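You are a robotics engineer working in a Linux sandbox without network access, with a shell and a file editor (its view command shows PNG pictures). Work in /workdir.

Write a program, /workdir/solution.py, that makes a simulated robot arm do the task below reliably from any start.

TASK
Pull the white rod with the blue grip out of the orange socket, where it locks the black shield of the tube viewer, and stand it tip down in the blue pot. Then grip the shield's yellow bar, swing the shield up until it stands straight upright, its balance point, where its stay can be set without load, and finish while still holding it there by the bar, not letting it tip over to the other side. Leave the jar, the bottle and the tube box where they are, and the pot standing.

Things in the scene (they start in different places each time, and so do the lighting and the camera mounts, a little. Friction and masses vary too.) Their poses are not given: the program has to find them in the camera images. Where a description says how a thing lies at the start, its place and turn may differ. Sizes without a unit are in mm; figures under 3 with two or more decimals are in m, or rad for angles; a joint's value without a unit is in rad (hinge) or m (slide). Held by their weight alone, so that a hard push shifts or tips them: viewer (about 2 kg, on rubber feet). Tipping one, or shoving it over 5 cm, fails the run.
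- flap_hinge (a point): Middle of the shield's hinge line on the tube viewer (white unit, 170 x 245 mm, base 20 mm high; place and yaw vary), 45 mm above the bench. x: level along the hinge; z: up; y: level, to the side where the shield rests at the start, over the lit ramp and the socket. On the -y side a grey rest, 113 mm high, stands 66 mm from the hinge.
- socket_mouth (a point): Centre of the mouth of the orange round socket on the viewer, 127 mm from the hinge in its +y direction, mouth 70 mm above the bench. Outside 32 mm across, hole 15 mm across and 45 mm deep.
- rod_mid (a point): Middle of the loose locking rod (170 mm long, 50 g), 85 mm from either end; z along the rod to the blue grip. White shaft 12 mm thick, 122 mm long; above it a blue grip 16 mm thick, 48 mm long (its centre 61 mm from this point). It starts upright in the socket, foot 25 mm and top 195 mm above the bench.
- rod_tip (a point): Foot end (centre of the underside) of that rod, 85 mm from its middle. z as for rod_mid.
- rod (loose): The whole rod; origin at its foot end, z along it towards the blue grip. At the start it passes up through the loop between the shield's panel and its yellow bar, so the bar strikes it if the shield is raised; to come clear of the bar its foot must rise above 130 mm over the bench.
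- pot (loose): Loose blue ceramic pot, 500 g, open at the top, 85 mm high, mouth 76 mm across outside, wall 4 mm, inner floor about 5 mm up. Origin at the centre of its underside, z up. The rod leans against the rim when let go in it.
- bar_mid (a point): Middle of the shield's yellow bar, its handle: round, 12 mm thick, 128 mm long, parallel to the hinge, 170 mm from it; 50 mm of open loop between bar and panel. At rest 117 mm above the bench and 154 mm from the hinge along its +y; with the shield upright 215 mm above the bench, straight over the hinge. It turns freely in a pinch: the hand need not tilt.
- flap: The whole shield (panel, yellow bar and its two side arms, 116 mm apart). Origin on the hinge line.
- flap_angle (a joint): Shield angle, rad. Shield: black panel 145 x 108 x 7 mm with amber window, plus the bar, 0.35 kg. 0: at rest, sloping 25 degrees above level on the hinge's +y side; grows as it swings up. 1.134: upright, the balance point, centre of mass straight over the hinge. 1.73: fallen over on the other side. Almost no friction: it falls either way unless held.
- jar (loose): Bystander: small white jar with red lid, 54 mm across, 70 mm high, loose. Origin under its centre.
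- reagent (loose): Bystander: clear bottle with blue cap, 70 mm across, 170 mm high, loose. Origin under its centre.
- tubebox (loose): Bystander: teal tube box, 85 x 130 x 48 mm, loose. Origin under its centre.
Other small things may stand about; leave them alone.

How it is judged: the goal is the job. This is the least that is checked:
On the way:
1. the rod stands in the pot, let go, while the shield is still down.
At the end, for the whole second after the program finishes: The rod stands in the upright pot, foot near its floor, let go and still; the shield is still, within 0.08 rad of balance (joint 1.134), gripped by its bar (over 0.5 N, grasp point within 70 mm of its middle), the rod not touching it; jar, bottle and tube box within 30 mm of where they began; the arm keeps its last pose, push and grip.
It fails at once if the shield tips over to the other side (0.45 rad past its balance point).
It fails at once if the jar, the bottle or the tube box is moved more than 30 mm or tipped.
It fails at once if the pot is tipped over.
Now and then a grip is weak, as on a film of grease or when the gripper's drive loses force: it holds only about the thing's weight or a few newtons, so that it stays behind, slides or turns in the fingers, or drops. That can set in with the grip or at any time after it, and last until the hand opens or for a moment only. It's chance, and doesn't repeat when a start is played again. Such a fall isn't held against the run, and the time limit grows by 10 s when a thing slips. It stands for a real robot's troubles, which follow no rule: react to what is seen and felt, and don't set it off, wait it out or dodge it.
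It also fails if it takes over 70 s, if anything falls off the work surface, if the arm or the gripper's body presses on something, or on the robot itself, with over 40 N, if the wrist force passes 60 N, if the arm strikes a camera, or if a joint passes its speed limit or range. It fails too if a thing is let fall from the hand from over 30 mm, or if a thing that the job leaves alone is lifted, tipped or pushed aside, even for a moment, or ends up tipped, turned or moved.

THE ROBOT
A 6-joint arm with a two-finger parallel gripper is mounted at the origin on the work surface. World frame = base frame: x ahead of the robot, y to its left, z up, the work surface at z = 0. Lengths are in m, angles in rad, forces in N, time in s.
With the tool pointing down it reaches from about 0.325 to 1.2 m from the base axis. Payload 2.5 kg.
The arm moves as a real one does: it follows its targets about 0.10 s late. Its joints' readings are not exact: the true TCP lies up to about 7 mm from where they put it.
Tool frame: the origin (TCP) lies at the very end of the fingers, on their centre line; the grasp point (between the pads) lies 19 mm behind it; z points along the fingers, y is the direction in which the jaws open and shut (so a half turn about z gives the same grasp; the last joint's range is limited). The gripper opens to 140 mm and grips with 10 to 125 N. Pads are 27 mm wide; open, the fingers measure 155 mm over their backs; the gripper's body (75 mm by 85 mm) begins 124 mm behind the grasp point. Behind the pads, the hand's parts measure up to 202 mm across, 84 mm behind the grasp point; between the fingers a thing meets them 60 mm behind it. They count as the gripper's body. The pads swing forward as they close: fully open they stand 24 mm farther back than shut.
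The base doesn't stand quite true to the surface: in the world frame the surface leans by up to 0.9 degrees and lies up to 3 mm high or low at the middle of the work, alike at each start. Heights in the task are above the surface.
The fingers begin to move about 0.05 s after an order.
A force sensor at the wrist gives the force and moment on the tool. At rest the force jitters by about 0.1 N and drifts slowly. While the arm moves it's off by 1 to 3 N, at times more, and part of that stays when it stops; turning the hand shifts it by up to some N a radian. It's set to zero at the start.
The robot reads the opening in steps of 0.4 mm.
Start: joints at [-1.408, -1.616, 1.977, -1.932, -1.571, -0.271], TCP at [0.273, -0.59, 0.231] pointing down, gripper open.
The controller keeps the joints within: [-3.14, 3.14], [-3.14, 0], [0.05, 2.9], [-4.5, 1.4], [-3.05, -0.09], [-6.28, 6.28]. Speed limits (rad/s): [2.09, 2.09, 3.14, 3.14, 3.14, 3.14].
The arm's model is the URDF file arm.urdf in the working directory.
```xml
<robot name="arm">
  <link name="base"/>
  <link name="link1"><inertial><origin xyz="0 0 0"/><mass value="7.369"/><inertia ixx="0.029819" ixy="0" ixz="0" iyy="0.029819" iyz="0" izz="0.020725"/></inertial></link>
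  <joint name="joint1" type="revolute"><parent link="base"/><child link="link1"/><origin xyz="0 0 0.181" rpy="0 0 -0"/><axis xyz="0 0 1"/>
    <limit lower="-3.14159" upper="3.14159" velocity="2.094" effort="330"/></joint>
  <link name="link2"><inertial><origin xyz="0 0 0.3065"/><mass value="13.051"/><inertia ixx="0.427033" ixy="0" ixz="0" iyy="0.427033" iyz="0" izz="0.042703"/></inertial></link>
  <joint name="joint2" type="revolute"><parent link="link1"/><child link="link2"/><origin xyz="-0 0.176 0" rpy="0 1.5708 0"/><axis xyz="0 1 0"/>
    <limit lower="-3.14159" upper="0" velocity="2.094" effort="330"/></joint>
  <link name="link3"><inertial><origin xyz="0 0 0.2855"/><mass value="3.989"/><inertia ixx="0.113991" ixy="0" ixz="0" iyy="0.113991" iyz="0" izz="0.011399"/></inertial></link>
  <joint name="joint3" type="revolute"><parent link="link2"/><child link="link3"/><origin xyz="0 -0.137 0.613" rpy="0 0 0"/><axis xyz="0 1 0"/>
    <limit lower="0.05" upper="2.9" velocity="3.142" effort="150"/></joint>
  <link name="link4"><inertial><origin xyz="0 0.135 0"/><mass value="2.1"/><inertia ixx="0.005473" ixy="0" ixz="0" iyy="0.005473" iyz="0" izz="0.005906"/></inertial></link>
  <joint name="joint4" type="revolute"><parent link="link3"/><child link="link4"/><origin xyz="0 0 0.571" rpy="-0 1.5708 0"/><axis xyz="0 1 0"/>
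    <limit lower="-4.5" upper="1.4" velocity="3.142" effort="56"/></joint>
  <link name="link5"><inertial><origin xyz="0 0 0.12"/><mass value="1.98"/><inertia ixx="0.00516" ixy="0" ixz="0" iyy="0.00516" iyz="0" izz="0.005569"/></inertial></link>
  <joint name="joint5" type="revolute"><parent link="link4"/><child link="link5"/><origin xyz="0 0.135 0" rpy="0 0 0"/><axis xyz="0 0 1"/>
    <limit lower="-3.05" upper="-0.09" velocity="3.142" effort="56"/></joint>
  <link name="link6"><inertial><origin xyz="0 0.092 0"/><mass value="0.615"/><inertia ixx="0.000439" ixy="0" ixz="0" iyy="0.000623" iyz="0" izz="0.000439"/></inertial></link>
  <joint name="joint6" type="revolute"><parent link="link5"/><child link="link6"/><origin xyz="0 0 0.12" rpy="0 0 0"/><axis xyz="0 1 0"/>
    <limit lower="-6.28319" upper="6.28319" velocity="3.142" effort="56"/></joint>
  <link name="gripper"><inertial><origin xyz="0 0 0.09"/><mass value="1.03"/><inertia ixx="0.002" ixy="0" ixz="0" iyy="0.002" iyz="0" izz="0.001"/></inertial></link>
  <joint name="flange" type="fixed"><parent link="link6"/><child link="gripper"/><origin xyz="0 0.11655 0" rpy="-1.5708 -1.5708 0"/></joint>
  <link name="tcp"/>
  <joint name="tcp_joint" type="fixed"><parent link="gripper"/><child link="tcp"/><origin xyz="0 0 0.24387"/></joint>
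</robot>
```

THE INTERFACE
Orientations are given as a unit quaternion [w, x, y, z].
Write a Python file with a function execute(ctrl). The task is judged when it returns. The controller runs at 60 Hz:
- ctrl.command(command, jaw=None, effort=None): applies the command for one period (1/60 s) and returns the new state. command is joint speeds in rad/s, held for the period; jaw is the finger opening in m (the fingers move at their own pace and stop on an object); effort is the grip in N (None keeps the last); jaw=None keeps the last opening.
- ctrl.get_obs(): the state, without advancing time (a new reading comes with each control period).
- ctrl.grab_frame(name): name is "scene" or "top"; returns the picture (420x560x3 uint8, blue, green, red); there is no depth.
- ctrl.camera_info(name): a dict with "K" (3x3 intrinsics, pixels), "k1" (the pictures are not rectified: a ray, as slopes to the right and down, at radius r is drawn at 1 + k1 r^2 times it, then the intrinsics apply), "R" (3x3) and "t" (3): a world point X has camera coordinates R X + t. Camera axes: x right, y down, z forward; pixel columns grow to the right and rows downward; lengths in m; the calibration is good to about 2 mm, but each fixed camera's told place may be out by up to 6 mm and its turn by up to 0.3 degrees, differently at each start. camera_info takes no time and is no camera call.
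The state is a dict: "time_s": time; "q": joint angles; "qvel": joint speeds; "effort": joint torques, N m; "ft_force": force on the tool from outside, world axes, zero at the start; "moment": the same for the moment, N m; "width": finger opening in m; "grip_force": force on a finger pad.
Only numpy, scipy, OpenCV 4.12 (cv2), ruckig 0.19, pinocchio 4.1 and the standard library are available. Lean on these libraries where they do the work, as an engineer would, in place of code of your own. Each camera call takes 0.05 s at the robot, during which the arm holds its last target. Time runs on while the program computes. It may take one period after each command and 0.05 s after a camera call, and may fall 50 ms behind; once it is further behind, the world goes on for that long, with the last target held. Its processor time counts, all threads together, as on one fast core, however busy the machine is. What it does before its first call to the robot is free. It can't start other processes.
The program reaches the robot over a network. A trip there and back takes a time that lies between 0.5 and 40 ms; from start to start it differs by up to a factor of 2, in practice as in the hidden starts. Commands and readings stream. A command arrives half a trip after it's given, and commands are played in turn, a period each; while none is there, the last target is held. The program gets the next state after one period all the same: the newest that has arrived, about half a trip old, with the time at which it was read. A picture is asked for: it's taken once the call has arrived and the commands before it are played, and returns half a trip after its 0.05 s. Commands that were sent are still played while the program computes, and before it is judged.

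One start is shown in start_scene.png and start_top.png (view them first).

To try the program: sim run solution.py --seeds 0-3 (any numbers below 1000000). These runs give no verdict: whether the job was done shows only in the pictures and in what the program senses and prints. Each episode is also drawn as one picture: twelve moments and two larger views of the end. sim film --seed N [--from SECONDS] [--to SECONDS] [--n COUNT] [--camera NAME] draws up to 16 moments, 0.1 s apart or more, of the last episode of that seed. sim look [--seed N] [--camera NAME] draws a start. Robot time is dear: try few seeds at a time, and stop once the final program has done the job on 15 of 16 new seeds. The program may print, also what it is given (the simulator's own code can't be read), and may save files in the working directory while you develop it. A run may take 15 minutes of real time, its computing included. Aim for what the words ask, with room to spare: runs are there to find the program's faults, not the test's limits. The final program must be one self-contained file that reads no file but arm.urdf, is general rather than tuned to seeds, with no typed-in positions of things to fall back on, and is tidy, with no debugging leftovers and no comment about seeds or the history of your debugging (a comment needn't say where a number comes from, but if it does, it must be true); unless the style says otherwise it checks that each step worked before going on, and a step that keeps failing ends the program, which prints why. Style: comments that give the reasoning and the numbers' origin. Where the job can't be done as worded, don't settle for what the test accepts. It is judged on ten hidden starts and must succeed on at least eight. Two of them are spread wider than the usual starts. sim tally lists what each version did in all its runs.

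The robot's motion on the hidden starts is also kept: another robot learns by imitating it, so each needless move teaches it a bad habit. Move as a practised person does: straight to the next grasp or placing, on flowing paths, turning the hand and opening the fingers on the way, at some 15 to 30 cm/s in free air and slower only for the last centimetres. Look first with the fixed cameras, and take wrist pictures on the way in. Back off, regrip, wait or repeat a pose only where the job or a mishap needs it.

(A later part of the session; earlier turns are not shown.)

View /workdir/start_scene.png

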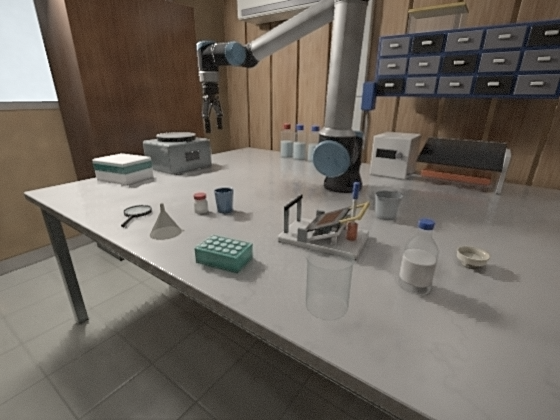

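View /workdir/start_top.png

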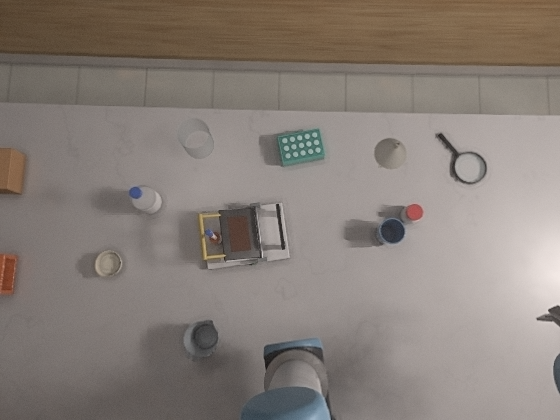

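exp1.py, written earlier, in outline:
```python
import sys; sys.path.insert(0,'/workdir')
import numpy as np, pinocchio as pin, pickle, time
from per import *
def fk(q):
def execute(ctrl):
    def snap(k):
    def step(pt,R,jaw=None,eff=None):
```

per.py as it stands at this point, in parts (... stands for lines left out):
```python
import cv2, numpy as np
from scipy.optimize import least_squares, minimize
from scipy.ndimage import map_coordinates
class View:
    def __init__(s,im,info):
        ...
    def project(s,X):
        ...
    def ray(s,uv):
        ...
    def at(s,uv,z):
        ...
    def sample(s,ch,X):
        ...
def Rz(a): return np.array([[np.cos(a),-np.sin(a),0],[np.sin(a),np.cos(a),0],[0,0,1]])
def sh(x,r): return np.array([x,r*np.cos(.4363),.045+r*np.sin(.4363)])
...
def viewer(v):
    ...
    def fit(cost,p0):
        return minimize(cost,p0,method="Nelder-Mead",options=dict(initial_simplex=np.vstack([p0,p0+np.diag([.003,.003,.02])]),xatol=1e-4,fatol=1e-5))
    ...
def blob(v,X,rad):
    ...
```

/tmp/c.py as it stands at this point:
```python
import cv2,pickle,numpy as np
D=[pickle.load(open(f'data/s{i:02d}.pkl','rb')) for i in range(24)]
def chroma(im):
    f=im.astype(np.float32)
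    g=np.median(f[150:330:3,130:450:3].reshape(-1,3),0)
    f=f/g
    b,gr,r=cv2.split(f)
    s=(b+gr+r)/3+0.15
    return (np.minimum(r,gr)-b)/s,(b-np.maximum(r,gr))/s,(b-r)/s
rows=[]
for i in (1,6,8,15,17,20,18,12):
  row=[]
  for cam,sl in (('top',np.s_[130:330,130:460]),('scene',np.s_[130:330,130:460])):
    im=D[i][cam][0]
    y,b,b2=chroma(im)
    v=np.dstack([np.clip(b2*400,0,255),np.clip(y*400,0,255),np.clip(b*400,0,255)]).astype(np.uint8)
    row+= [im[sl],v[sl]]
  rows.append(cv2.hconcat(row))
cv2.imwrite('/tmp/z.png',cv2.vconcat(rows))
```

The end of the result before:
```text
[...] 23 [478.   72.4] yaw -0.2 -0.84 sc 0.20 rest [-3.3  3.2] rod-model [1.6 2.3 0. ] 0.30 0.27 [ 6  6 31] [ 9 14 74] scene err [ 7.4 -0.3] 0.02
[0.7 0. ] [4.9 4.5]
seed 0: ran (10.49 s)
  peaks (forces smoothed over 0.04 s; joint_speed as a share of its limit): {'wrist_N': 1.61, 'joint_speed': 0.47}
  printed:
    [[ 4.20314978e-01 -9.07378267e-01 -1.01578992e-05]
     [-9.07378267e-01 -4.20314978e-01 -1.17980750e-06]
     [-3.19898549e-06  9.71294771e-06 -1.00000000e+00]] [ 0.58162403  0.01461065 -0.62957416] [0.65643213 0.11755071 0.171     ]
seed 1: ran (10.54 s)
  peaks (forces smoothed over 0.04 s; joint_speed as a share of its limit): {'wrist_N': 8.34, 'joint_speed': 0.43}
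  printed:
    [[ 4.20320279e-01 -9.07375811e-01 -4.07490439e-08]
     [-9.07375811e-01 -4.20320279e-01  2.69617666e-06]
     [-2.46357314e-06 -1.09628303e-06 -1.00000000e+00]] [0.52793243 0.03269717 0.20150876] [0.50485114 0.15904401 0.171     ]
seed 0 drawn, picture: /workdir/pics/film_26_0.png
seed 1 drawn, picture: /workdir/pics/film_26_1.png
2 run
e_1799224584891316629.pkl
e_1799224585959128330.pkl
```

```bash
cd /workdir; cat > /tmp/a.py <<'E'
import sys; sys.path.insert(0,'/workdir')
import glob,pickle,cv2,numpy as np
from per import *
from exp1 import fk
np.set_printoptions(precision=2,suppress=True,linewidth=200)
rows=[]
for f in sorted(glob.glob('data/e_*.pkl')):
    d=pickle.load(open(f,'rb')); 
    for ci,cam in enumerate(('scene','top')):
      row=[]
      for k in ('start','mid','hover','down','closed','up'):
        im=d['P'][k][ci]; V=View(im,d[cam]); p,R=fk(d['P'][k][2]['q'])
        c=V.project(p+[0,0,.02]); s=4
        A=np.array([[s,0,-s*c[0]+150],[0,s,-s*c[1]+200]])
        z=cv2.warpAffine(im,A,(300,400),flags=cv2.INTER_CUBIC)
        w=d['P'][k][2]['width']
        for sg in(-1,1):
            u=A@np.r_[V.project(p+R[:,1]*sg*w/2),1]; cv2.circle(z,tuple(int(x) for x in u),2,(0,0,255),-1)
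        row.append(z)
      rows.append(cv2.hconcat(row))
    L=d['L'];Rg=d['Rg']
    for o in L[::8]: print('%.2f'%o['time_s'],(o['tcp']-o['cmd'])*1000,Rg.T@o['ft_force'],Rg.T@o['moment'],'%.1f %s %.1f'%(o['width']*1000,o['jaw'],o['grip_force']))
cv2.imwrite('/tmp/z.png',cv2.vconcat(rows))
E
python3 /tmp/a.py
```

View /tmp/z.png

View /workdir/pics/film_26_1.png

```text
0.12 [ 0.    0.   -0.01] [ 0.08  0.04 -0.04] [ 0. -0. -0.] 140.1 0.05 0.0
0.26 [-1.71 -1.84 -0.04] [-0.2   0.33  0.4 ] [-0.07 -0.   -0.01] 119.7 0.05 0.0
0.39 [-7.74 -8.25 -0.23] [-0.82  1.78 -0.32] [-0.17 -0.03 -0.  ] 86.5 0.05 0.0
0.53 [-16.29 -17.4   -0.47] [-0.4   1.49  1.52] [-0.23 -0.04 -0.  ] 53.3 0.05 0.0
0.66 [-25.21 -26.99  -0.77] [-1.02  1.48  0.02] [-0.23 -0.04  0.  ] 50.2 0.05 0.0
0.79 [-32.76 -35.4   -0.86] [-1.37  1.47  1.1 ] [-0.18 -0.02 -0.  ] 50.2 0.05 0.0
0.93 [-37.87 -41.15  -0.94] [-0.19  1.67  1.52] [-0.11 -0.01 -0.01] 50.2 0.05 0.0
1.06 [-39.87 -43.44  -0.96] [-1.17 -0.49 -0.03] [-0.03 -0.01  0.  ] 50.2 0.05 0.0
1.19 [-38.47 -41.98  -0.94] [ 0.26 -0.22  0.28] [0.05 0.   0.  ] 50.2 0.05 0.0
1.32 [-33.86 -36.88  -0.73] [-1.49 -0.12  0.56] [0.14 0.01 0.  ] 50.2 0.05 0.0
1.46 [-26.63 -28.89  -0.55] [-0.06 -0.82  0.87] [0.21 0.02 0.  ] 50.2 0.05 0.0
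1.59 [-17.85 -19.24  -0.38] [-1.16 -1.72 -0.57] [ 0.24  0.02 -0.  ] 50.2 0.05 0.0
1.73 [-9.12 -9.73 -0.19] [-0.32 -1.95  0.33] [0.24 0.01 0.  ] 50.2 0.05 0.0
1.86 [-2.51 -2.61 -0.08] [ 0.37 -0.4   0.24] [ 0.17  0.01 -0.01] 50.2 0.05 0.0
1.99 [-0.15 -0.11 -0.03] [-0.48 -0.13  0.11] [ 0.05 -0.01  0.  ] 50.2 0.05 0.0
2.24 [ 0.01  0.01 -0.  ] [-0.51  0.36  0.11] [ 0.01 -0.01 -0.01] 50.2 None 0.0
2.38 [ 0.01 -1.9   0.12] [-0.36  0.78  0.22] [-0.03  0.02  0.  ] 50.2 None 0.0
2.51 [ 0.02 -8.33  0.54] [-0.06  1.66  0.5 ] [-0.09  0.07  0.  ] 50.2 None 0.0
2.64 [  0.05 -17.09   1.12] [0.26 1.29 0.17] [-0.12  0.09 -0.  ] 50.2 None 0.0
2.77 [  0.12 -25.66   1.7 ] [0.58 0.26 1.36] [-0.1   0.07 -0.01] 50.2 None 0.0
2.91 [  0.19 -32.14   2.14] [0.82 1.14 0.31] [-0.07  0.05  0.  ] 50.2 None 0.0
3.04 [  0.25 -35.32   2.37] [-0.35  0.94 -1.2 ] [-0.01  0.02 -0.01] 50.2 None 0.0
3.17 [  0.25 -34.69   2.34] [-0.59  0.7   1.02] [ 0.03 -0.03  0.  ] 50.2 None 0.0
3.31 [  0.2  -30.32   2.05] [0.8  0.17 0.24] [ 0.08 -0.07  0.  ] 50.2 None 0.0
3.44 [  0.11 -22.99   1.56] [-1.03 -0.23 -0.75] [ 0.13 -0.1  -0.01] 50.2 None 0.0
3.58 [  0.01 -14.1    0.94] [-0.53 -0.28  0.24] [ 0.15 -0.12 -0.  ] 50.2 None 0.0
3.71 [-0.04 -5.78  0.38] [-0.7   0.12  0.13] [ 0.12 -0.1  -0.01] 50.2 None 0.0
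3.84 [-0.04 -0.78  0.04] [-0.56 -0.06  0.01] [ 0.08 -0.06 -0.01] 50.2 None 0.0
3.98 [-0.02  0.01 -0.01] [-0.38  0.42 -0.01] [ 0.02 -0.02 -0.  ] 50.2 None 0.0
4.22 [-0.01  0.01  0.65] [-0.35  0.51 -0.02] [ 0.02 -0.02  0.  ] 50.2 None 0.0
4.36 [0.17 0.   6.8 ] [-0.5   0.45 -0.38] [ 0.01 -0.03 -0.  ] 50.2 None 0.0
4.49 [ 0.27 -0.   14.11] [-0.73 -0.19 -0.48] [ 0.01 -0.02 -0.01] 50.2 None 0.0
4.62 [ 0.21 -0.01 16.29] [ 0.49  0.37 -0.08] [ 0.01 -0.02  0.01] 50.2 None 0.0
4.76 [-0.05  0.01 11.71] [-0.31  0.98  0.48] [ 0.02 -0.01 -0.  ] 50.2 None 0.0
4.89 [-0.26  0.01  3.82] [-0.24  0.37  0.8 ] [ 0.03 -0.03 -0.  ] 50.2 None 0.0
5.03 [-0.22  0.01  0.06] [-0.49  0.36  0.47] [ 0.02 -0.01 -0.  ] 50.2 None 0.0
5.28 [-0.    0.   -0.01] [-0.47  0.46 -0.  ] [ 0.02 -0.01  0.  ] 50.2 0.05 0.0
5.41 [-0.  0. -0.] [-0.56  0.35 -0.01] [ 0.02 -0.02 -0.01] 47.1 0.04466666666666667 0.0
5.54 [ 0. -0. -0.] [-0.39  0.47  0.14] [ 0.02 -0.02 -0.  ] 41.7 0.03933333333333334 0.0
5.67 [-0.  0. -0.] [-0.34  0.31 -0.04] [ 0.02 -0.02 -0.  ] 36.7 0.034 0.0
5.81 [-0.    0.01 -0.01] [-0.55  0.19  0.07] [ 0.01 -0.03 -0.01] 31.3 0.02866666666666667 0.0
5.94 [-0.    0.01 -0.  ] [-0.51  0.42  0.1 ] [ 0.02 -0.02  0.01] 25.9 0.023333333333333334 0.0
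6.08 [-0.  0.  0.] [-0.47  0.49 -0.1 ] [ 0.02 -0.01 -0.  ] 20.5 0.018000000000000002 0.0
6.21 [-0.01 -0.   -0.  ] [-0.62  1.05 -1.73] [-0.13 -0.06 -0.  ] 15.4 0.012666666666666666 11.7
6.34 [ 0.04 -0.02  0.06] [-0.49  0.65 -0.75] [-0.09 -0.08 -0.01] 15.1 0.0073333333333333375 19.4
6.47 [ 0.03 -0.01  0.05] [-0.74  0.53 -0.98] [-0.09 -0.07  0.  ] 15.1 0.0020000000000000018 19.4
6.61 [ 0.04 -0.02  0.06] [-0.59  0.52 -0.71] [-0.09 -0.08 -0.  ] 15.1 0 19.4
6.74 [ 0.04 -0.02  0.05] [-0.63  0.62 -0.82] [-0.1  -0.08 -0.01] 15.1 0 19.4
6.99 [ 0.03 -0.01 -0.2 ] [-0.43  0.49 -0.56] [-0.08 -0.06 -0.01] 15.1 None 19.4
7.12 [-0.13  0.01 -1.84] [-0.61  0.49  0.67] [ 0.03 -0.02 -0.  ] 15.1 None 19.4
7.26 [-0.15  0.01 -4.34] [-0.67  0.19  1.27] [ 0.02 -0.02 -0.  ] 15.1 None 19.4
7.39 [-0.16  0.01 -7.23] [-0.78  0.27  0.23] [ 0.02 -0.01 -0.01] 15.1 None 19.4
7.53 [ -0.15   0.01 -10.02] [-0.59 -0.07  1.2 ] [ 0.02 -0.01 -0.  ] 15.1 None 19.4
7.66 [ -0.12   0.01 -12.3 ] [-0.66  0.77  1.14] [ 0.02 -0.01  0.01] 15.1 None 19.4
7.79 [ -0.08   0.01 -13.8 ] [-0.67 -0.08  0.74] [ 0.02 -0.02 -0.  ] 15.1 None 19.4
7.92 [ -0.04   0.01 -14.36] [-1.39 -0.47 -0.21] [ 0.   -0.01  0.  ] 15.1 None 19.4
8.06 [  0.     0.   -13.91] [-0.66  0.02  1.2 ] [ 0.02 -0.03 -0.  ] 15.1 None 19.4
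8.19 [  0.03   0.01 -12.5 ] [-1.01 -0.15  0.25] [ 0.02 -0.01  0.  ] 15.1 None 19.4
8.32 [  0.05   0.   -10.29] [ 0.33  1.24 -0.01] [ 0.02 -0.01  0.  ] 15.1 None 19.4
8.46 [ 0.06  0.   -7.55] [-0.8   0.5   0.14] [ 0.02 -0.01 -0.  ] 15.1 None 19.4
8.59 [ 0.06  0.   -4.66] [-0.38  0.41  0.83] [ 0.01 -0.02 -0.01] 15.1 None 19.4
8.72 [ 0.05  0.   -2.07] [-0.12  0.05  0.17] [ 0.01 -0.01 -0.01] 15.1 None 19.4
8.86 [ 0.02 -0.   -0.41] [-0.52  0.41  0.91] [ 0.02 -0.02 -0.01] 15.1 None 19.4
8.99 [-0.02  0.   -0.06] [-0.48  0.37  0.61] [ 0.02 -0.02 -0.  ] 15.1 None 19.4
0.13 [-0.   -0.   -0.01] [ 0.   -0.03  0.09] [ 0.01  0.01 -0.  ] 140.1 0.05 0.0
0.27 [-1.03 -2.03 -0.04] [-0.19  0.3   0.48] [-0.05 -0.04  0.  ] 119.7 0.05 0.0
0.40 [-4.7  -9.08 -0.24] [-0.54  1.06 -0.34] [-0.13 -0.09 -0.  ] 86.5 0.05 0.0
0.53 [ -9.88 -19.06  -0.56] [-1.83 -0.38 -0.53] [-0.17 -0.12 -0.  ] 53.3 0.05 0.0
0.67 [-15.22 -29.72  -0.68] [-1.64  0.81  1.32] [-0.16 -0.13  0.01] 50.2 0.05 0.0
0.80 [-19.72 -38.82  -0.82] [-1.11  1.56 -0.25] [-0.13 -0.11  0.  ] 50.2 0.05 0.0
0.93 [-22.71 -45.04  -0.89] [-1.34  0.19  0.65] [-0.08 -0.06  0.01] 50.2 0.05 0.0
1.07 [-23.79 -47.48  -0.92] [-1.75 -0.22 -0.36] [-0.02 -0.01  0.  ] 50.2 0.05 0.0
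1.20 [-22.87 -45.86  -0.84] [ 0.65 -0.64  0.91] [ 0.04  0.05 -0.01] 50.2 0.05 0.0
1.33 [-20.14 -40.3   -0.76] [ 2.19 -1.06 -0.97] [ 0.1   0.1  -0.01] 50.2 0.05 0.0
1.47 [-15.85 -31.63  -0.57] [ 1.99 -2.7   1.3 ] [ 0.15  0.13 -0.01] 50.2 0.05 0.0
1.60 [-10.68 -21.12  -0.43] [ 0.76 -3.84  1.47] [ 0.17  0.15 -0.01] 50.2 0.05 0.0
1.73 [ -5.49 -10.73  -0.15] [ 1.15 -2.27  0.5 ] [ 0.17  0.15 -0.02] 50.2 0.05 0.0
1.87 [-1.52 -2.9  -0.03] [ 0.76 -1.81 -1.4 ] [ 0.12  0.11 -0.02] 50.2 0.05 0.0
2.00 [-0.1  -0.15  0.  ] [ 0.58 -0.96 -0.01] [ 0.03  0.04 -0.02] 50.2 0.05 0.0
2.26 [ 0.  0. -0.] [ 0.37 -0.86 -0.18] [ 0.02  0.01 -0.01] 50.2 None 0.0
2.39 [ 0.   -1.89  0.12] [ 0.41 -0.49 -0.16] [-0.03  0.01 -0.02] 50.2 None 0.0
2.52 [ 0.03 -8.3   0.55] [ 0.13 -0.41 -0.5 ] [-0.12 -0.01 -0.01] 50.2 None 0.0
2.66 [  0.07 -17.05   1.13] [ 0.44  0.29 -1.15] [-0.15 -0.01 -0.01] 50.2 None 0.0
2.79 [  0.15 -25.61   1.71] [-0.01  0.24 -1.4 ] [-0.13 -0.01 -0.02] 50.2 None 0.0
2.92 [  0.24 -32.1    2.15] [-0.47  0.01 -0.57] [-0.09 -0.01 -0.01] 50.2 None 0.0
3.06 [  0.32 -35.31   2.39] [-0.37  0.42  1.02] [-0.03  0.01 -0.02] 50.2 None 0.0
3.19 [  0.32 -34.7    2.36] [ 1.23 -0.53  1.36] [ 0.04  0.02 -0.01] 50.2 None 0.0
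3.33 [  0.27 -30.37   2.06] [ 0.25 -1.92  0.85] [ 0.12  0.03 -0.02] 50.2 None 0.0
3.46 [  0.15 -23.05   1.57] [ 0.41 -1.67 -0.45] [ 0.16  0.05 -0.01] 50.2 None 0.0
3.59 [  0.04 -14.17   0.96] [ 0.45 -1.84  1.31] [ 0.18  0.05 -0.01] 50.2 None 0.0
3.73 [-0.04 -5.84  0.44] [ 1.17 -1.92  0.68] [ 0.16  0.04 -0.02] 50.2 None 0.0
3.86 [-0.04 -0.82  0.04] [ 0.45 -1.39  0.26] [ 0.1   0.04 -0.02] 50.2 None 0.0
3.99 [-0.02 -0.   -0.01] [ 0.35 -0.84 -0.08] [ 0.04  0.03 -0.01] 50.2 None 0.0
4.25 [ 0.   -0.    0.66] [ 0.35 -0.7  -0.04] [ 0.02  0.02 -0.01] 50.2 None 0.0
4.38 [ 0.17 -0.    6.78] [ 0.51 -1.03 -1.24] [ 0.03  0.02 -0.02] 50.2 None 0.0
4.52 [ 0.25  0.   13.97] [ 1.05 -0.96 -1.32] [ 0.04  0.01 -0.03] 50.2 None 0.0
4.65 [ 0.23  0.   16.26] [ 1.27  0.14 -0.54] [ 0.04  0.02 -0.02] 50.2 None 0.0
4.78 [-0.04  0.   11.71] [ 0.41 -0.3   0.83] [ 0.03  0.03 -0.02] 50.2 None 0.0
4.92 [-0.23 -0.01  3.91] [ 0.21 -0.99  1.27] [ 0.03  0.01 -0.01] 50.2 None 0.0
5.05 [-0.21 -0.01  0.11] [ 0.23 -0.84  0.2 ] [ 0.03  0.02 -0.01] 50.2 None 0.0
5.31 [-0.   -0.   -0.01] [ 0.44 -0.93 -0.18] [ 0.03  0.02 -0.01] 50.2 0.05 0.0
5.44 [0. 0. 0.] [ 0.56 -0.85 -0.29] [ 0.03  0.02 -0.01] 47.1 0.04466666666666667 0.0
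5.58 [ 0. -0. -0.] [ 0.38 -0.82 -0.14] [ 0.03  0.02 -0.02] 41.7 0.03933333333333334 0.0
5.71 [0.   0.   0.01] [ 0.48 -0.9  -0.14] [ 0.03  0.03 -0.02] 36.7 0.034 0.0
5.84 [ 0.   -0.01  0.  ] [ 0.56 -0.27 -0.36] [-0.11  0.02 -0.02] 31.3 0.02866666666666667 0.1
5.97 [ 0.05 -0.05  0.04] [ 0.17  0.74 -1.04] [-0.55  0.02 -0.02] 25.9 0.023333333333333334 0.8
6.11 [ 0.29 -0.36  0.23] [ 0.31  6.26 -2.19] [-2.58 -0.   -0.01] 20.8 0.018000000000000002 3.6
6.24 [ 0.52 -0.61  0.43] [ 0.35  5.66 -3.19] [-2.84  0.02 -0.01] 17.0 0.012666666666666666 19.2
6.38 [ 0.49 -0.53  0.42] [ 0.25  5.05 -3.21] [-2.68  0.03 -0.01] 17.0 0.0073333333333333375 19.2
6.51 [ 0.49 -0.53  0.42] [ 0.42  5.24 -3.2 ] [-2.68  0.02 -0.02] 17.0 0.0020000000000000018 19.2
6.64 [ 0.49 -0.53  0.42] [ 0.22  5.19 -3.19] [-2.69  0.02 -0.02] 17.0 0 19.2
6.78 [ 0.49 -0.53  0.42] [ 0.36  5.22 -3.22] [-2.69  0.03 -0.02] 17.0 0 19.2
7.03 [ 0.49 -0.53  0.16] [ 0.46  5.22 -2.75] [-2.69  0.04 -0.02] 17.0 None 19.2
7.17 [ 0.15 -0.53 -1.62] [0.19 5.13 2.16] [-2.68  0.03 -0.02] 17.0 None 19.1
7.30 [-0.02 -0.46 -4.27] [0.19 4.86 2.28] [-2.28  0.04 -0.02] 16.6 None 19.1
7.43 [-0.04 -0.42 -7.17] [0.59 3.88 1.65] [-2.09  0.03 -0.01] 16.6 None 19.0
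7.57 [-0.05 -0.37 -9.96] [-0.14  3.48  2.01] [-1.83  0.03 -0.02] 16.2 None 19.0
7.70 [ -0.03  -0.31 -12.25] [0.08 2.95 1.25] [-1.52  0.02 -0.02] 16.2 None 19.0
7.83 [  0.01  -0.13 -13.72] [-0.39 -1.23 -0.15] [-0.05  0.   -0.01] 15.1 None 20.3
7.97 [ -0.01  -0.01 -14.33] [ 1.02 -1.18  0.41] [ 0.03  0.03 -0.02] 15.1 None 20.3
8.10 [  0.02   0.   -13.89] [-0.24 -1.2   0.09] [ 0.03  0.02 -0.01] 15.1 None 20.3
8.23 [  0.04   0.   -12.49] [ 0.2  -1.36  1.02] [ 0.02  0.03 -0.02] 15.1 None 20.3
8.37 [  0.07   0.   -10.28] [ 0.  -1.  -0.2] [ 0.02  0.02 -0.02] 15.1 None 20.3
8.50 [ 0.07 -0.   -7.55] [ 0.61 -0.77  0.53] [ 0.02  0.02 -0.02] 15.1 None 20.3
8.63 [ 0.07 -0.   -4.65] [ 0.32 -1.14  0.2 ] [ 0.03  0.03 -0.01] 15.1 None 20.3
8.77 [ 0.06 -0.   -2.07] [ 0.67 -0.67  0.31] [ 0.02  0.02 -0.02] 15.1 None 20.3
8.90 [ 0.03  0.   -0.41] [ 0.27 -0.78  0.44] [ 0.04  0.01 -0.01] 15.1 None 20.3
9.03 [-0.01  0.   -0.05] [ 0.5  -0.63  0.64] [ 0.03  0.02 -0.01] 15.1 None 20.3
```

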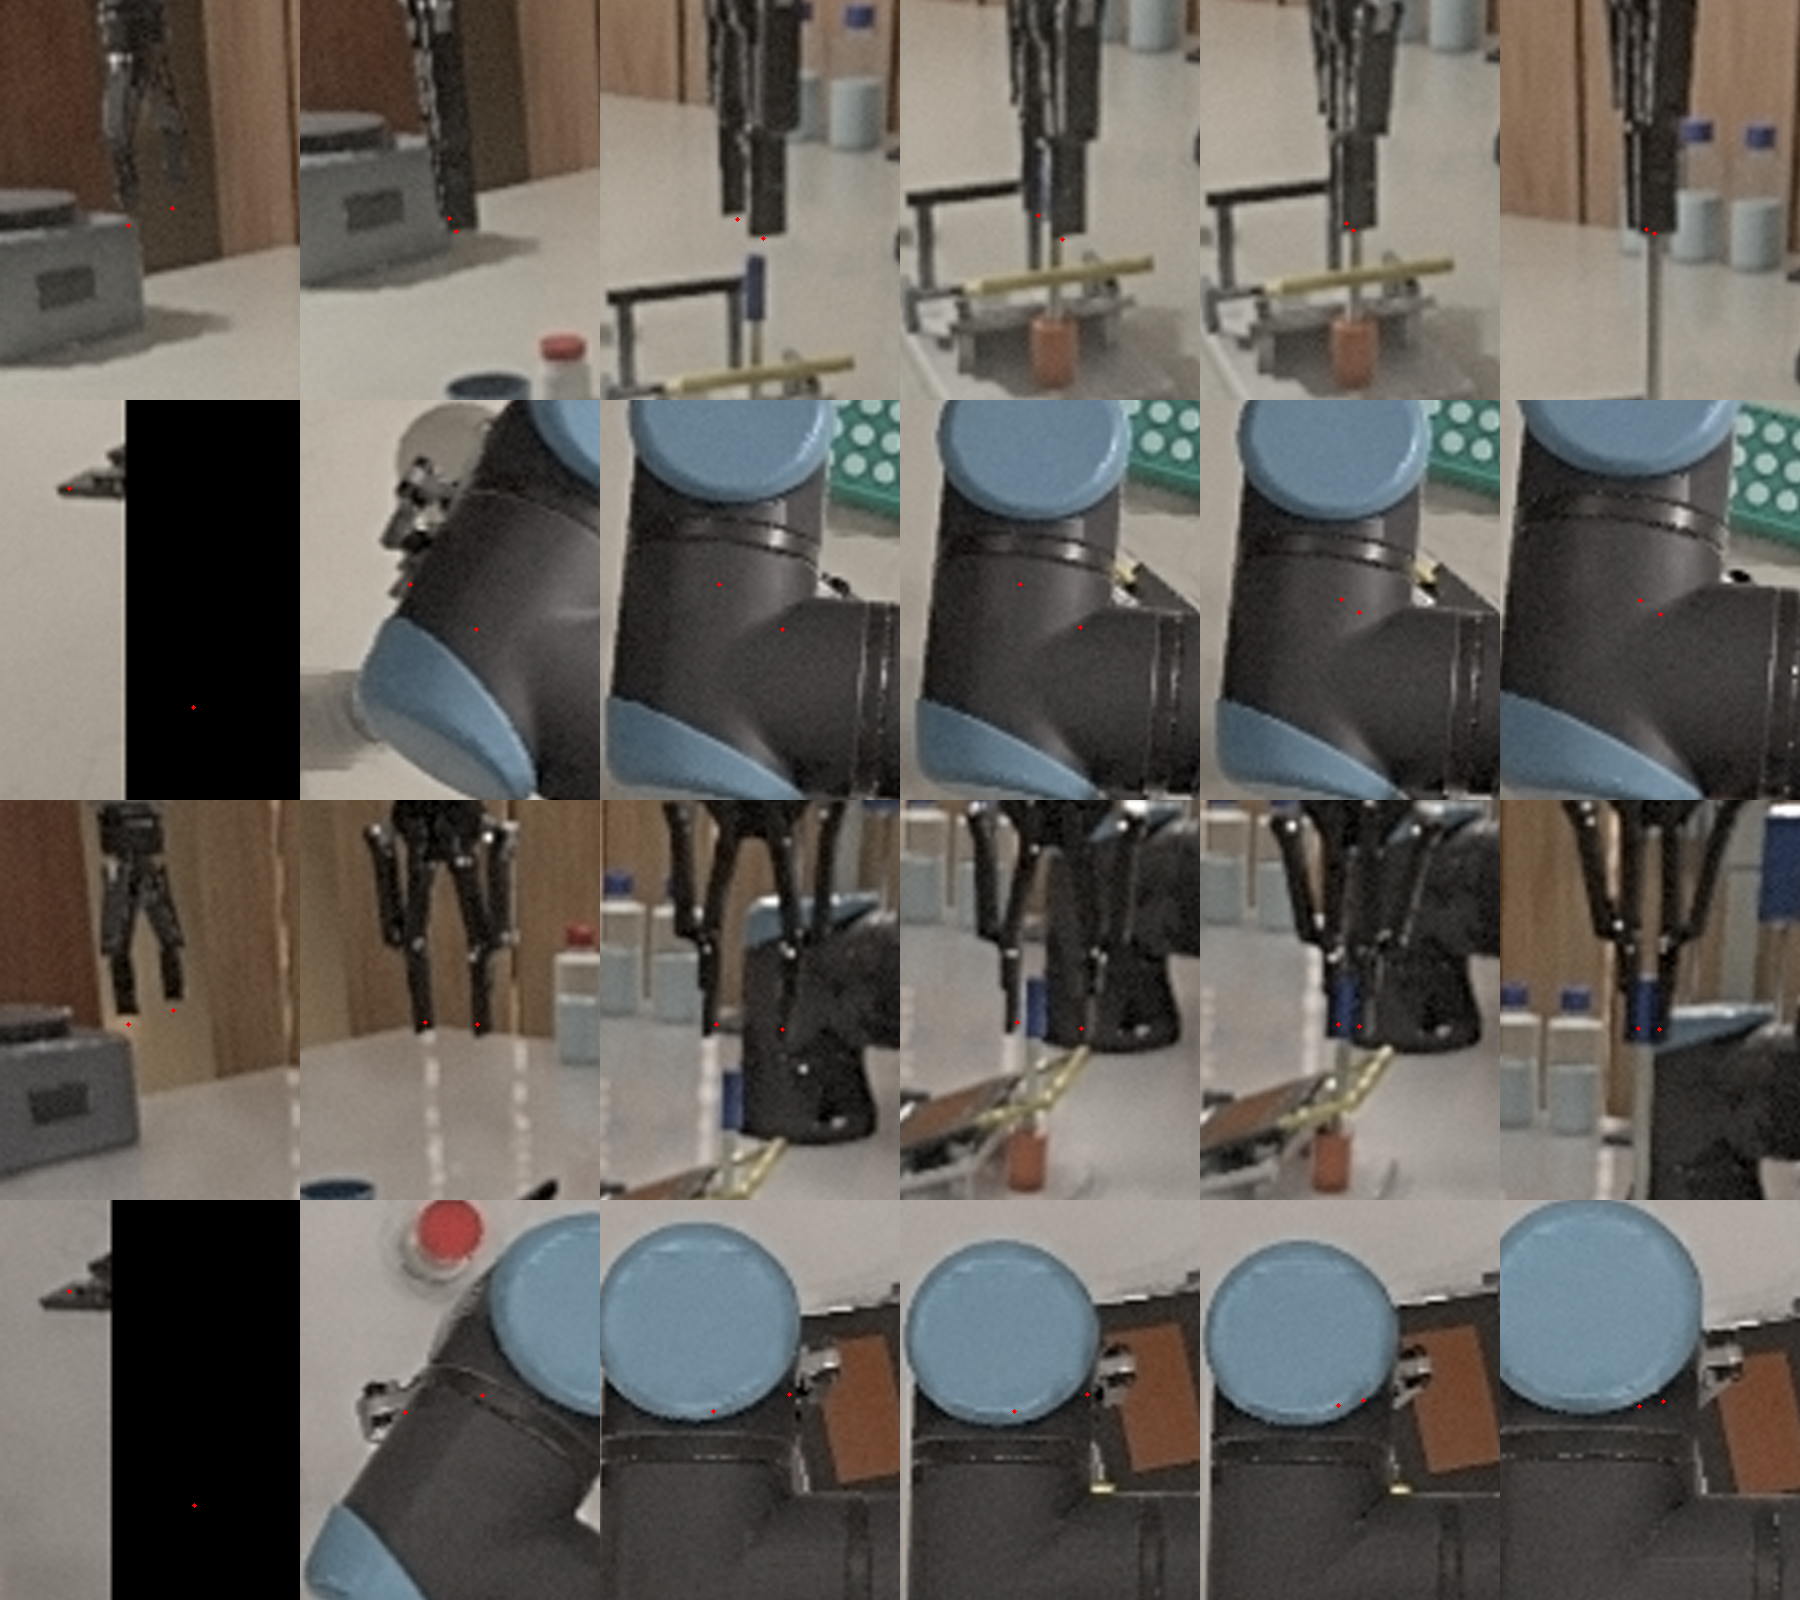

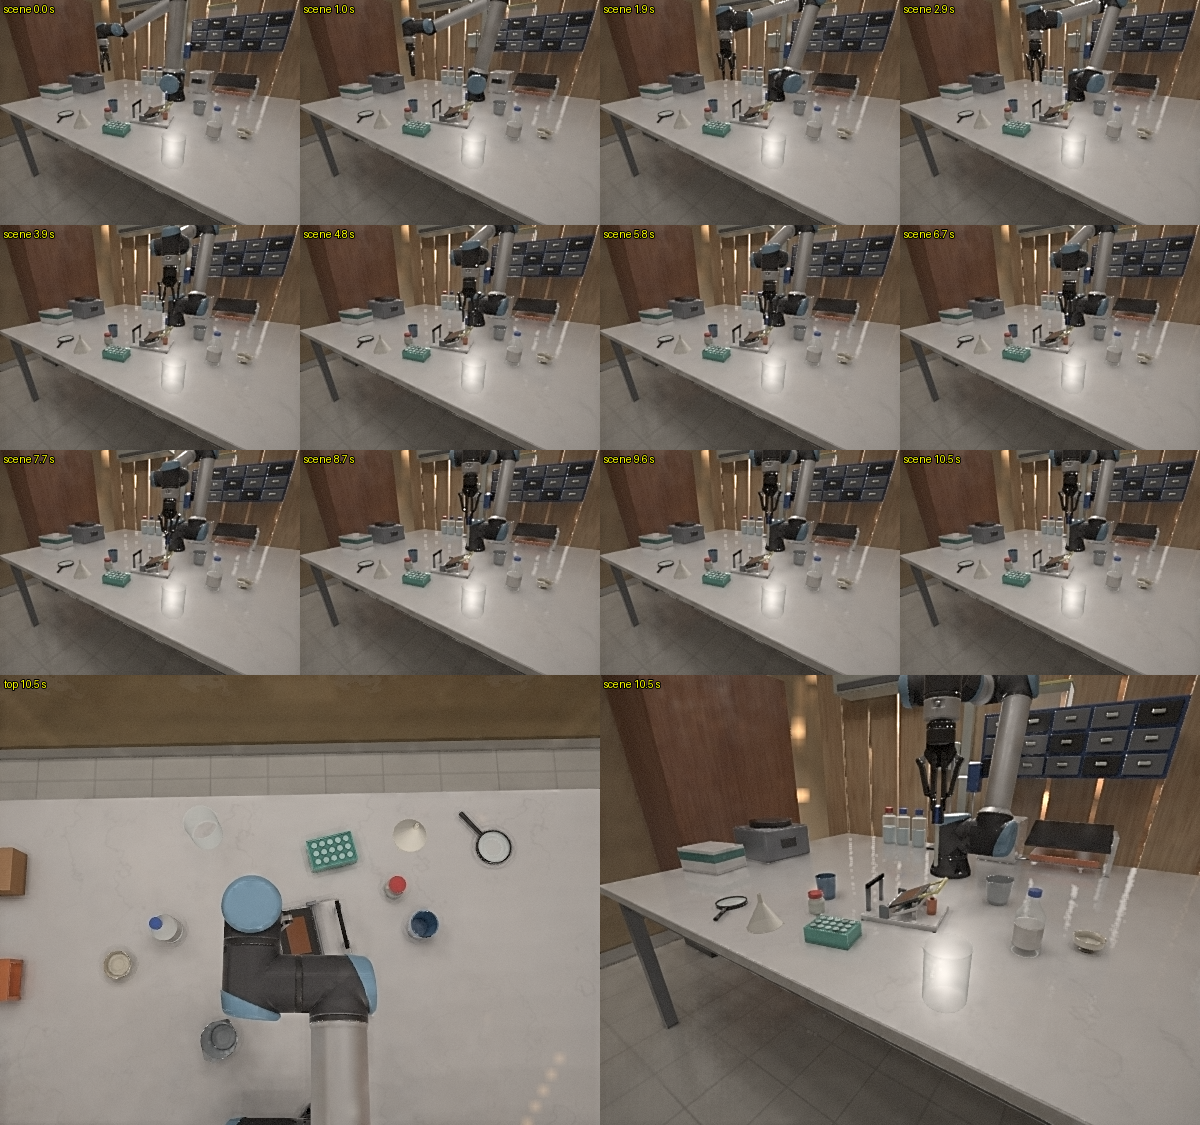

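```bash
cd /workdir; rm data/e_*; cat > solution.py <<'E'
import cv2
import numpy as np
import pinocchio as pin
from ruckig import InputParameter, OutputParameter, Result, Ruckig
from scipy.ndimage import map_coordinates
from scipy.optimize import minimize

DT = 1 / 60
UP = np.array([0.0, 0.0, 1.0])
HINGE_Z = 0.045
BAR_RADIUS = 0.170
REST_SLOPE = np.radians(25)
BAR_THICK = 0.012
SOCKET_Y = 0.127
REST_Y, REST_TOP = -0.066, 0.113
GRIP_THICK = 0.016
FOOT_TO_GRIP = 0.146
GRIP_Z = 0.025 + FOOT_TO_GRIP
POT_HEIGHT, POT_RADIUS, POT_FLOOR = 0.085, 0.038, 0.005
PAD_DEPTH = 0.019
SENSOR_LEVER = 0.225
FREE_SPEED = 0.28
OPENING = 0.048


class Failure(Exception):
    pass


def unit(v):
    return v / np.linalg.norm(v)


def turn(axis, angle):
    return pin.exp3(np.asarray(axis, float) * angle)


def ease(u):
    u = np.clip(u, 0.0, 1.0)
    return u * u * (3 - 2 * u)


class View:
    def __init__(self, image, info):
        self.K, self.k1 = np.array(info["K"]), float(info["k1"])
        self.R, self.t = np.array(info["R"]), np.array(info["t"])
        self.eye = -self.R.T @ self.t
        pixels = image.astype(np.float32)
        pixels /= np.median(pixels[150:330:4, 130:450:4].reshape(-1, 3), axis=0)
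        b, g, r = cv2.split(pixels)
        self.grey = (b + g + r) / 3
        self.yellow = np.maximum(np.minimum(g - b - 0.5 * np.abs(r - g), r - b), 0)
        self.deep_blue = np.minimum(b + r - 2 * g, b - r) / (self.grey + 0.15)
        self.blue = (b - np.maximum(r, g)) / (self.grey + 0.15)

    def project(self, points):
        c = np.asarray(points) @ self.R.T + self.t
        n = c[..., :2] / c[..., 2:]
        n = n * (1 + self.k1 * (n ** 2).sum(-1, keepdims=True))
        return n * np.diag(self.K)[:2] + self.K[:2, 2]

    def ray(self, pixels):
        n = drawn = (np.asarray(pixels, float) - self.K[:2, 2]) / np.diag(self.K)[:2]
        for _ in range(4):
            n = drawn / (1 + self.k1 * (n ** 2).sum(-1, keepdims=True))
        return np.concatenate([n, np.ones_like(n[..., :1])], -1) @ self.R

    def at_height(self, pixels, z):
        d = self.ray(pixels)
        return self.eye + d * (z - self.eye[2]) / d[..., 2:]

    def sample(self, channel, points):
        uv = self.project(points)
        return map_coordinates(channel, [uv[..., 1], uv[..., 0]], order=1, mode="nearest")

    def pixel_size(self, point):
        return (self.R @ point + self.t)[2] / self.K[0, 0]


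def blobs(mask, min_area):
    count, labels, stats, _ = cv2.connectedComponentsWithStats(mask.astype(np.uint8))
    for i in range(1, count):
        x, y, w, h, area = stats[i]
        if area >= min_area:
            yield np.argwhere(labels[y:y + h, x:x + w] == i)[:, ::-1] + (x, y)


def smooth(channel, sigma=1.2):
    return cv2.GaussianBlur(channel, (0, 0), sigma)


def on_shield(x, radius, slope=REST_SLOPE):
    return np.array([x, radius * np.cos(slope), HINGE_Z + radius * np.sin(slope)])


def find_viewer(top):
    handle = np.vstack([np.linspace(on_shield(-0.06, BAR_RADIUS), on_shield(0.06, BAR_RADIUS), 40)]
                       + [np.linspace(on_shield(x, 0.125), on_shield(x, 0.162), 13) for x in (-0.058, 0.058)])
    yellow = smooth(top.yellow)

    def placed(points, pose):
        return points @ turn(UP, pose[2]).T + (pose[0], pose[1], 0)

    def handle_cost(pose):
        return -top.sample(yellow, placed(handle, pose)).mean()

    guesses = []
    for blob in blobs(yellow > 0.08, 60):
        if len(blob) < 1500:
            centre = top.at_height(blob.mean(0), handle[:, 2].mean())
            guesses += [np.r_[(centre - turn(UP, yaw) @ handle.mean(0))[:2], yaw]
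                        for yaw in np.arange(-np.pi, np.pi, 0.1)]
    if not guesses:
        return None
    guess = min(guesses, key=handle_cost)
    fit = minimize(handle_cost, guess, method="Nelder-Mead", options=dict(
        initial_simplex=np.vstack([guess, guess + np.diag([0.004, 0.004, 0.03])]), xatol=1e-4, fatol=1e-5))
    return pin.SE3(turn(UP, fit.x[2]), np.r_[fit.x[:2], 0.0])


def find_grip_near(view, point, reach):
    u, v = np.round(view.project(point)).astype(int)
    r = int(reach / view.pixel_size(point))
    patch = view.deep_blue[v - r:v + r + 1, u - r:u + r + 1]
    if patch.size == 0 or patch.max() < 0.1:
        return None
    blob = max(blobs(patch > 0.45 * patch.max(), 8), key=len, default=None)
    return None if blob is None else blob.mean(0) + (u - r, v - r)


def find_pot(top):
    best, best_misfit = None, 0.35
    for blob in blobs(smooth(top.blue) > 0.04, 200):
        hull = cv2.convexHull(top.at_height(blob, POT_HEIGHT)[:, :2].astype(np.float32))
        centre, radius = cv2.minEnclosingCircle(hull)
        fill = cv2.contourArea(hull) / (np.pi * radius ** 2)
        misfit = abs(radius / POT_RADIUS - 1) + (1 - fill)
        if misfit < best_misfit and np.hypot(*centre) > 0.25:
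            best, best_misfit = np.r_[centre, 0.0], misfit
    return best


class Path:
    def __init__(self, points, straight_end=0.0, straight_start=0.0):
        points = [np.asarray(p, float) for p in points]
        dense = [points[0]]
        u = np.linspace(0, 1, 60)[:, None]
        last = len(points) - 2
        for i in range(1, last + 1):
            before, corner, after = points[i - 1:i + 2]
            back, on = np.linalg.norm(before - corner), np.linalg.norm(after - corner)
            a = min(back - straight_start if i == 1 else back / 2, 0.15)
            b = min(on - straight_end if i == last else on / 2, 0.15)
            a = corner + (before - corner) * max(a, 0) / max(back, 1e-9)
            b = corner + (after - corner) * max(b, 0) / max(on, 1e-9)
            dense += list((1 - u) ** 2 * a + 2 * u * (1 - u) * corner + u ** 2 * b)
        self.points = np.array(dense + [points[-1]])
        self.s = np.r_[0, np.cumsum(np.linalg.norm(np.diff(self.points, axis=0), axis=1))]
        self.length = self.s[-1]

    def __call__(self, s):
        return np.array([np.interp(s, self.s, column) for column in self.points.T])


def progress(stretches):
    otg, state, out = Ruckig(1, DT), InputParameter(1), OutputParameter(1)
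    state.max_acceleration, state.max_jerk = [0.8], [6.0]
    for i, (end, speed) in enumerate(stretches):
        state.max_velocity, state.target_position = [speed], [end]
        state.target_velocity = [min(speed, stretches[i + 1][1]) if i + 1 < len(stretches) else 0.0]
        result = Result.Working
        while result == Result.Working:
            result = otg.update(state, out)
            out.pass_to_input(state)
            yield out.new_position[0]


class Arm:
    def __init__(self, ctrl, model):
        self.ctrl, self.model, self.data = ctrl, model, model.createData()
        self.frame = model.getFrameId("tcp")
        self.obs = ctrl.get_obs()
        self.q = np.array(self.obs["q"])
        self.p, self.R = self.fk(self.q)
        self.jaw, self.effort = self.obs["width"], 20.0
        self.wrench, self.zero = np.zeros(6), np.zeros(6)

    def fk(self, q):
        pin.framesForwardKinematics(self.model, self.data, q)
        pose = self.data.oMf[self.frame]
        return pose.translation.copy(), pose.rotation.copy()

    def ik(self, q, p, R):
        for _ in range(2):
            at, facing = self.fk(q)
            J = pin.computeFrameJacobian(self.model, self.data, q, self.frame, pin.LOCAL_WORLD_ALIGNED)
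            error = np.r_[p - at, pin.log3(R @ facing.T)]
            q = q + J.T @ np.linalg.solve(J @ J.T + 1e-6 * np.eye(6), error)
        return q

    def step(self, p=None, R=None):
        self.p = self.p if p is None else p
        self.R = self.R if R is None else R
        speed = (self.ik(self.q, self.p, self.R) - self.q) / DT
        speed /= max(1.0, np.max(np.abs(speed) / (0.75 * self.model.velocityLimit)))
        self.q = self.q + speed * DT
        self.obs = self.ctrl.command(speed, self.jaw, self.effort)
        self.wrench += 0.4 * (np.r_[self.obs["ft_force"], self.obs["moment"]] - self.wrench)

    def hold(self, seconds):
        for _ in range(round(seconds / DT)):
            self.step()

    def tare(self):
        self.zero = self.wrench.copy()

    @property
    def tcp(self):
        return self.fk(np.array(self.obs["q"]))[0]

    @property
    def force(self):
        wrench, along = self.wrench - self.zero, self.R[:, 2]
        return np.cross(wrench[3:], along) / SENSOR_LEVER + along * (wrench[:3] @ along)

    def follow(self, path, stretches, R=None, turning=(0.0, 0.8), stop=lambda s: None):
        start = self.R
        swing = np.zeros(3) if R is None else pin.log3(R @ start.T)
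        for s in progress(stretches):
            share = ease((s / path.length - turning[0]) / (turning[1] - turning[0]))
            self.step(path(s), pin.exp3(share * swing) @ start)
            reason = stop(s)
            if reason:
                return reason
        return None

    def pinch(self, thickness, effort):
        self.tare()
        self.effort, firm = effort, 0
        for _ in range(round(2.5 / DT)):
            across = self.R[:, 1]
            push = self.force @ across
            closed = self.obs["width"] < thickness + 0.003
            rate = 0.08 if closed else 0.05 * np.clip(1.2 - abs(push) / 2, 0.1, 1)
            self.jaw = max(0.0, self.jaw - rate * DT)
            gain = 0.001 if closed else 0.004
            self.step(self.p + across * np.clip(gain * push, -0.02, 0.02) * DT)
            firm = firm + 1 if self.obs["grip_force"] > 0.6 * effort and closed else 0
            if firm >= 4 and abs(push) < 1.5 or self.obs["width"] < thickness - 0.005:
                break
        self.jaw = 0.0
        return self.holds(thickness)

    def holds(self, thickness):
        return self.obs["width"] > thickness - 0.005


class Job:
    def __init__(self, ctrl, model):
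        self.ctrl, self.arm = ctrl, Arm(ctrl, model)

    def look(self, name):
        return View(self.ctrl.grab_frame(name), self.ctrl.camera_info(name))

    def run(self):
        arm = self.arm
        top, scene = self.look("top"), self.look("scene")
        viewer, pot = find_viewer(top), find_pot(top)
        grip = top.at_height(find_grip_near(top, viewer * np.array([0, SOCKET_Y, GRIP_Z]), 0.022), GRIP_Z)
        R = viewer.rotation @ np.diag([-1.0, 1, -1])
        if R[:, 1] @ arm.R[:, 1] < 0:
            R = R @ np.diag([-1.0, -1, 1])
        print("PH approach", arm.obs["time_s"], viewer.translation, pot)
        goal = grip - 0.023 * UP
        for attempt in range(3):
            arm.jaw = OPENING
            if attempt:
                arm.hold(0.3)
                path = Path([arm.p, goal])
                arm.follow(path, [(path.length, 0.1)])
            else:
                path = Path([arm.p, goal + 0.13 * UP, goal], 0.06)
                arm.follow(path, [(path.length - 0.06, FREE_SPEED), (path.length, 0.12)], R)
            arm.hold(0.1)
            self.look("top")
            print("PH pinch", arm.obs["time_s"], arm.pinch(GRIP_THICK, 20), R.T @ (arm.p - goal) * 1000, arm.obs["time_s"])
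            goal = arm.p
            end = pot + (POT_FLOOR + FOOT_TO_GRIP - 0.023 - 0.012) * UP
            path = Path([arm.p, arm.p + 0.19 * UP, np.r_[pot[:2], 0.32], end], 0.13, 0.11)
            arm.tare()

            def stop(s):
                if not arm.holds(GRIP_THICK):
                    return "lost"
                if s > path.length - 0.12 and arm.force[2] > 4:
                    return "down"
            why = arm.follow(path, [(0.045, 0.1), (path.length - 0.12, FREE_SPEED), (path.length - 0.028, 0.15), (path.length, 0.03)], stop=stop)
            print("PH carried", arm.obs["time_s"], why, (arm.tcp - end) * 1000, arm.tcp - goal)
            if why != "lost":
                break
            if np.linalg.norm(arm.p - goal) > 0.09:
                arm.hold(1)
                return
        arm.step(arm.tcp)
        arm.jaw = OPENING
        arm.hold(0.2)
        bar = viewer * on_shield(0, BAR_RADIUS)
        goal = bar - (PAD_DEPTH + 0.002) * UP
        path = Path([arm.p, arm.p + 0.10 * UP, goal + 0.11 * UP, goal], 0.04, 0.04)
        arm.follow(path, [(0.03, 0.15), (path.length - 0.04, FREE_SPEED), (path.length, 0.1)])
        arm.hold(0.1)
        self.look("top"), self.look("scene")
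        print("PH bar", arm.obs["time_s"], arm.pinch(BAR_THICK, 20), R.T @ (arm.p - goal) * 1000, arm.obs["time_s"])
        hinge = arm.p - viewer.rotation @ on_shield(0, BAR_RADIUS)
        h0 = hinge.copy()
        for s in progress([(BAR_RADIUS * (np.pi / 2 - REST_SLOPE), 0.10)]):
            slope = REST_SLOPE + s / BAR_RADIUS
            tangent = viewer.rotation @ np.array([0, -np.sin(slope), np.cos(slope)])
            strain = arm.force - tangent * (arm.force @ tangent)
            hinge = hinge + np.clip(0.001 * strain, -0.015, 0.015) * DT
            arm.step(hinge + viewer.rotation @ on_shield(0, BAR_RADIUS, slope))
        arm.hold(0.3)
        print("PH end", arm.obs["time_s"], arm.obs["width"], arm.obs["grip_force"], viewer.rotation.T @ (hinge - h0) * 1000, arm.force)


def execute(ctrl):
    Job(ctrl, pin.buildModelFromUrdf("arm.urdf")).run()
E
cat > dev.py <<'E'
import sys,pickle,time,importlib.util,numpy as np
np.set_printoptions(precision=3,suppress=True,linewidth=200)
spec=importlib.util.spec_from_file_location('sol','/workdir/solution.py'); sol=importlib.util.module_from_spec(spec); spec.loader.exec_module(sol)
class Tap:
    def __init__(s,c): s.c=c; s.L=[]; s.P=[]
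    def command(s,v,jaw=None,effort=None):
        o=s.c.command(v,jaw,effort); s.L.append(dict(o,v=np.array(v),jaw=jaw,eff=effort)); return o
    def get_obs(s): return s.c.get_obs()
    def camera_info(s,n): return s.c.camera_info(n)
    def grab_frame(s,n):
        im=s.c.grab_frame(n); s.P.append((n,im,dict(s.c.get_obs()))); return im
def execute(ctrl):
    t=Tap(ctrl)
    try: sol.execute(t)
    finally:
        for _ in range(30): t.command(np.zeros(6))
        t.grab_frame('top'); t.grab_frame('scene')
        fn='/workdir/data/r_%d.pkl'%(time.time_ns()//10**6%10**9)
        pickle.dump(dict(L=t.L,P=t.P,top=ctrl.camera_info('top'),scene=ctrl.camera_info('scene')),open(fn,'wb')); print(fn)
E
python3 - <<'E'
import pickle,numpy as np,solution as S
for i in range(24):
    d=pickle.load(open(f'data/s{i:02d}.pkl','rb')); T=S.View(d['top'][0],d['top_info'])
    v=S.find_viewer(T); print(i,v.translation.round(3),S.find_pot(T))
E
sim run dev.py --seeds 0-3
```

```text
0 [0.581 0.015 0.   ] [ 0.63430262 -0.1917554   0.        ]
1 [0.528 0.033 0.   ] [ 0.5394069  -0.24754833  0.        ]
2 [0.457 0.129 0.   ] None
3 [0.541 0.079 0.   ] [ 0.59201521 -0.2617313   0.        ]
4 [ 0.601 -0.02   0.   ] [ 0.59648335 -0.29898679  0.        ]
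5 [0.614 0.165 0.   ] [ 0.43272835 -0.15193799  0.        ]
6 [ 0.547 -0.003  0.   ] [ 0.56529039 -0.27765226  0.        ]
7 [0.523 0.054 0.   ] [ 0.41633812 -0.21525861  0.        ]
8 [0.435 0.029 0.   ] [ 0.51045829 -0.3103202   0.        ]
9 [0.545 0.064 0.   ] [ 0.51787287 -0.12469321  0.        ]
10 [ 0.501 -0.035  0.   ] [ 0.49326998 -0.28492576  0.        ]
11 [0.462 0.016 0.   ] [ 0.58415371 -0.26693442  0.        ]
12 [0.588 0.156 0.   ] [ 0.42371255 -0.31786355  0.        ]
13 [0.589 0.16  0.   ] None
14 [0.68  0.118 0.   ] [ 0.5350337  -0.14798619  0.        ]
15 [0.481 0.148 0.   ] [ 0.41145587 -0.26014608  0.        ]
16 [0.6  0.09 0.  ] [ 0.54495436 -0.13504465  0.        ]
17 [0.533 0.145 0.   ] [ 0.41651928 -0.24159081  0.        ]
18 [0.498 0.18  0.   ] [ 0.5631156  -0.31564286  0.        ]
19 [0.521 0.033 0.   ] [ 0.54757059 -0.2202196   0.        ]
20 [0.545 0.099 0.   ] [ 0.54890919 -0.28133404  0.        ]
21 [0.636 0.005 0.   ] None
22 [ 0.493 -0.071  0.   ] [ 0.35081139 -0.3304328   0.        ]
23 [0.482 0.072 0.   ] [ 0.47240186 -0.21971065  0.        ]
seed 0: ran (17.0 s)
  peaks (forces smoothed over 0.04 s; joint_speed as a share of its limit): {'wrist_N': 20.22, 'joint_speed': 0.26}
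  printed:
    PH approach 0.0 [0.582 0.015 0.   ] [ 0.634 -0.192  0.   ]
    PH pinch 4.175 True [-0.     0.058  0.   ] 5.0
    PH carried 8.65 down [ 0.082 -0.054 15.848] [-0.022 -0.309 -0.016]
    PH bar 11.5 True [-0.    1.39  0.  ] 12.5833
    PH end 15.0833 0.010808 19.39710170030594 [-2.049  3.963  7.694] [ 5.623 -0.473 -0.996]
    /workdir/data/r_224763980.pkl
seed 1: ran (18.8 s)
  peaks (forces smoothed over 0.04 s; joint_speed as a share of its limit): {'wrist_N': 16.36, 'joint_speed': 0.32}
  printed:
    PH approach 0.0 [0.528 0.033 0.   ] [ 0.539 -0.248  0.   ]
    PH pinch 4.1167 True [-0.    10.233  0.   ] 5.95
    PH carried 9.85 down [-0.012 -0.004 17.699] [ 0.032 -0.397 -0.014]
    PH bar 13.05 True [0.    6.734 0.   ] 14.375
    PH end 16.875 0.010808 19.71198320388794 [-0.873  4.254  7.054] [0.577 3.283 0.804]
    /workdir/data/r_224766804.pkl
seed 2: stopped at 5.98 s: the program stopped with an error, or used up its computing time (5.98 s)
  peaks (forces smoothed over 0.04 s; joint_speed as a share of its limit): {'wrist_N': 1.83, 'joint_speed': 0.37}
  printed:
    Traceback (most recent call last):
      File "/workdir/dev.py", line 14, in execute
        try: sol.execute(t)
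             ~~~~~~~~~~~^^^
      File "/workdir/solution.py", line 327, in execute
        Job(ctrl, pin.buildModelFromUrdf("arm.urdf")).run()
        ~~~~~~~~~~~~~~~~~~~~~~~~~~~~~~~~~~~~~~~~~~~~~~~~~^^
      File "/workdir/solution.py", line 288, in run
        end = pot + (POT_FLOOR + FOOT_TO_GRIP - 0.023 - 0.012) * UP
              ~~~~^~~~~~~~~~~~~~~~~~~~~~~~~~~~~~~~~~~~~~~~~~~~~~~~~
    TypeError: unsupported operand type(s) for +: 'NoneType' and 'float'
    PH approach 0.0 [0.457 0.129 0.   ] None
    PH pinch 4.3917 True [0.    0.356 0.   ] 5.3667
    /workdir/data/r_224753917.pkl
seed 3: ran (18.67 s)
  peaks (forces smoothed over 0.04 s; joint_speed as a share of its limit): {'wrist_N': 18.0, 'joint_speed': 0.31}
  printed:
    PH approach 0.0 [0.542 0.079 0.   ] [ 0.592 -0.262  0.   ]
    PH pinch 4.325 True [-0.    -2.416  0.   ] 5.4833
    PH carried 9.6167 down [-0.009  0.005 18.738] [ 0.037 -0.472 -0.013]
    PH bar 13.05 True [-0.    -5.568  0.   ] 14.2583
    PH end 16.7583 0.010808 19.425605535507202 [-1.465  3.379  7.553] [ 4.838  2.325 -1.433]
    /workdir/data/r_224768619.pkl
seed 0 drawn, picture: /workdir/pics/film_30_0.png
seed 1 drawn, picture: /workdir/pics/film_30_1.png
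seed 2 drawn, picture: /workdir/pics/film_30_2.png
seed 3 drawn, picture: /workdir/pics/film_30_3.png
4 run
```

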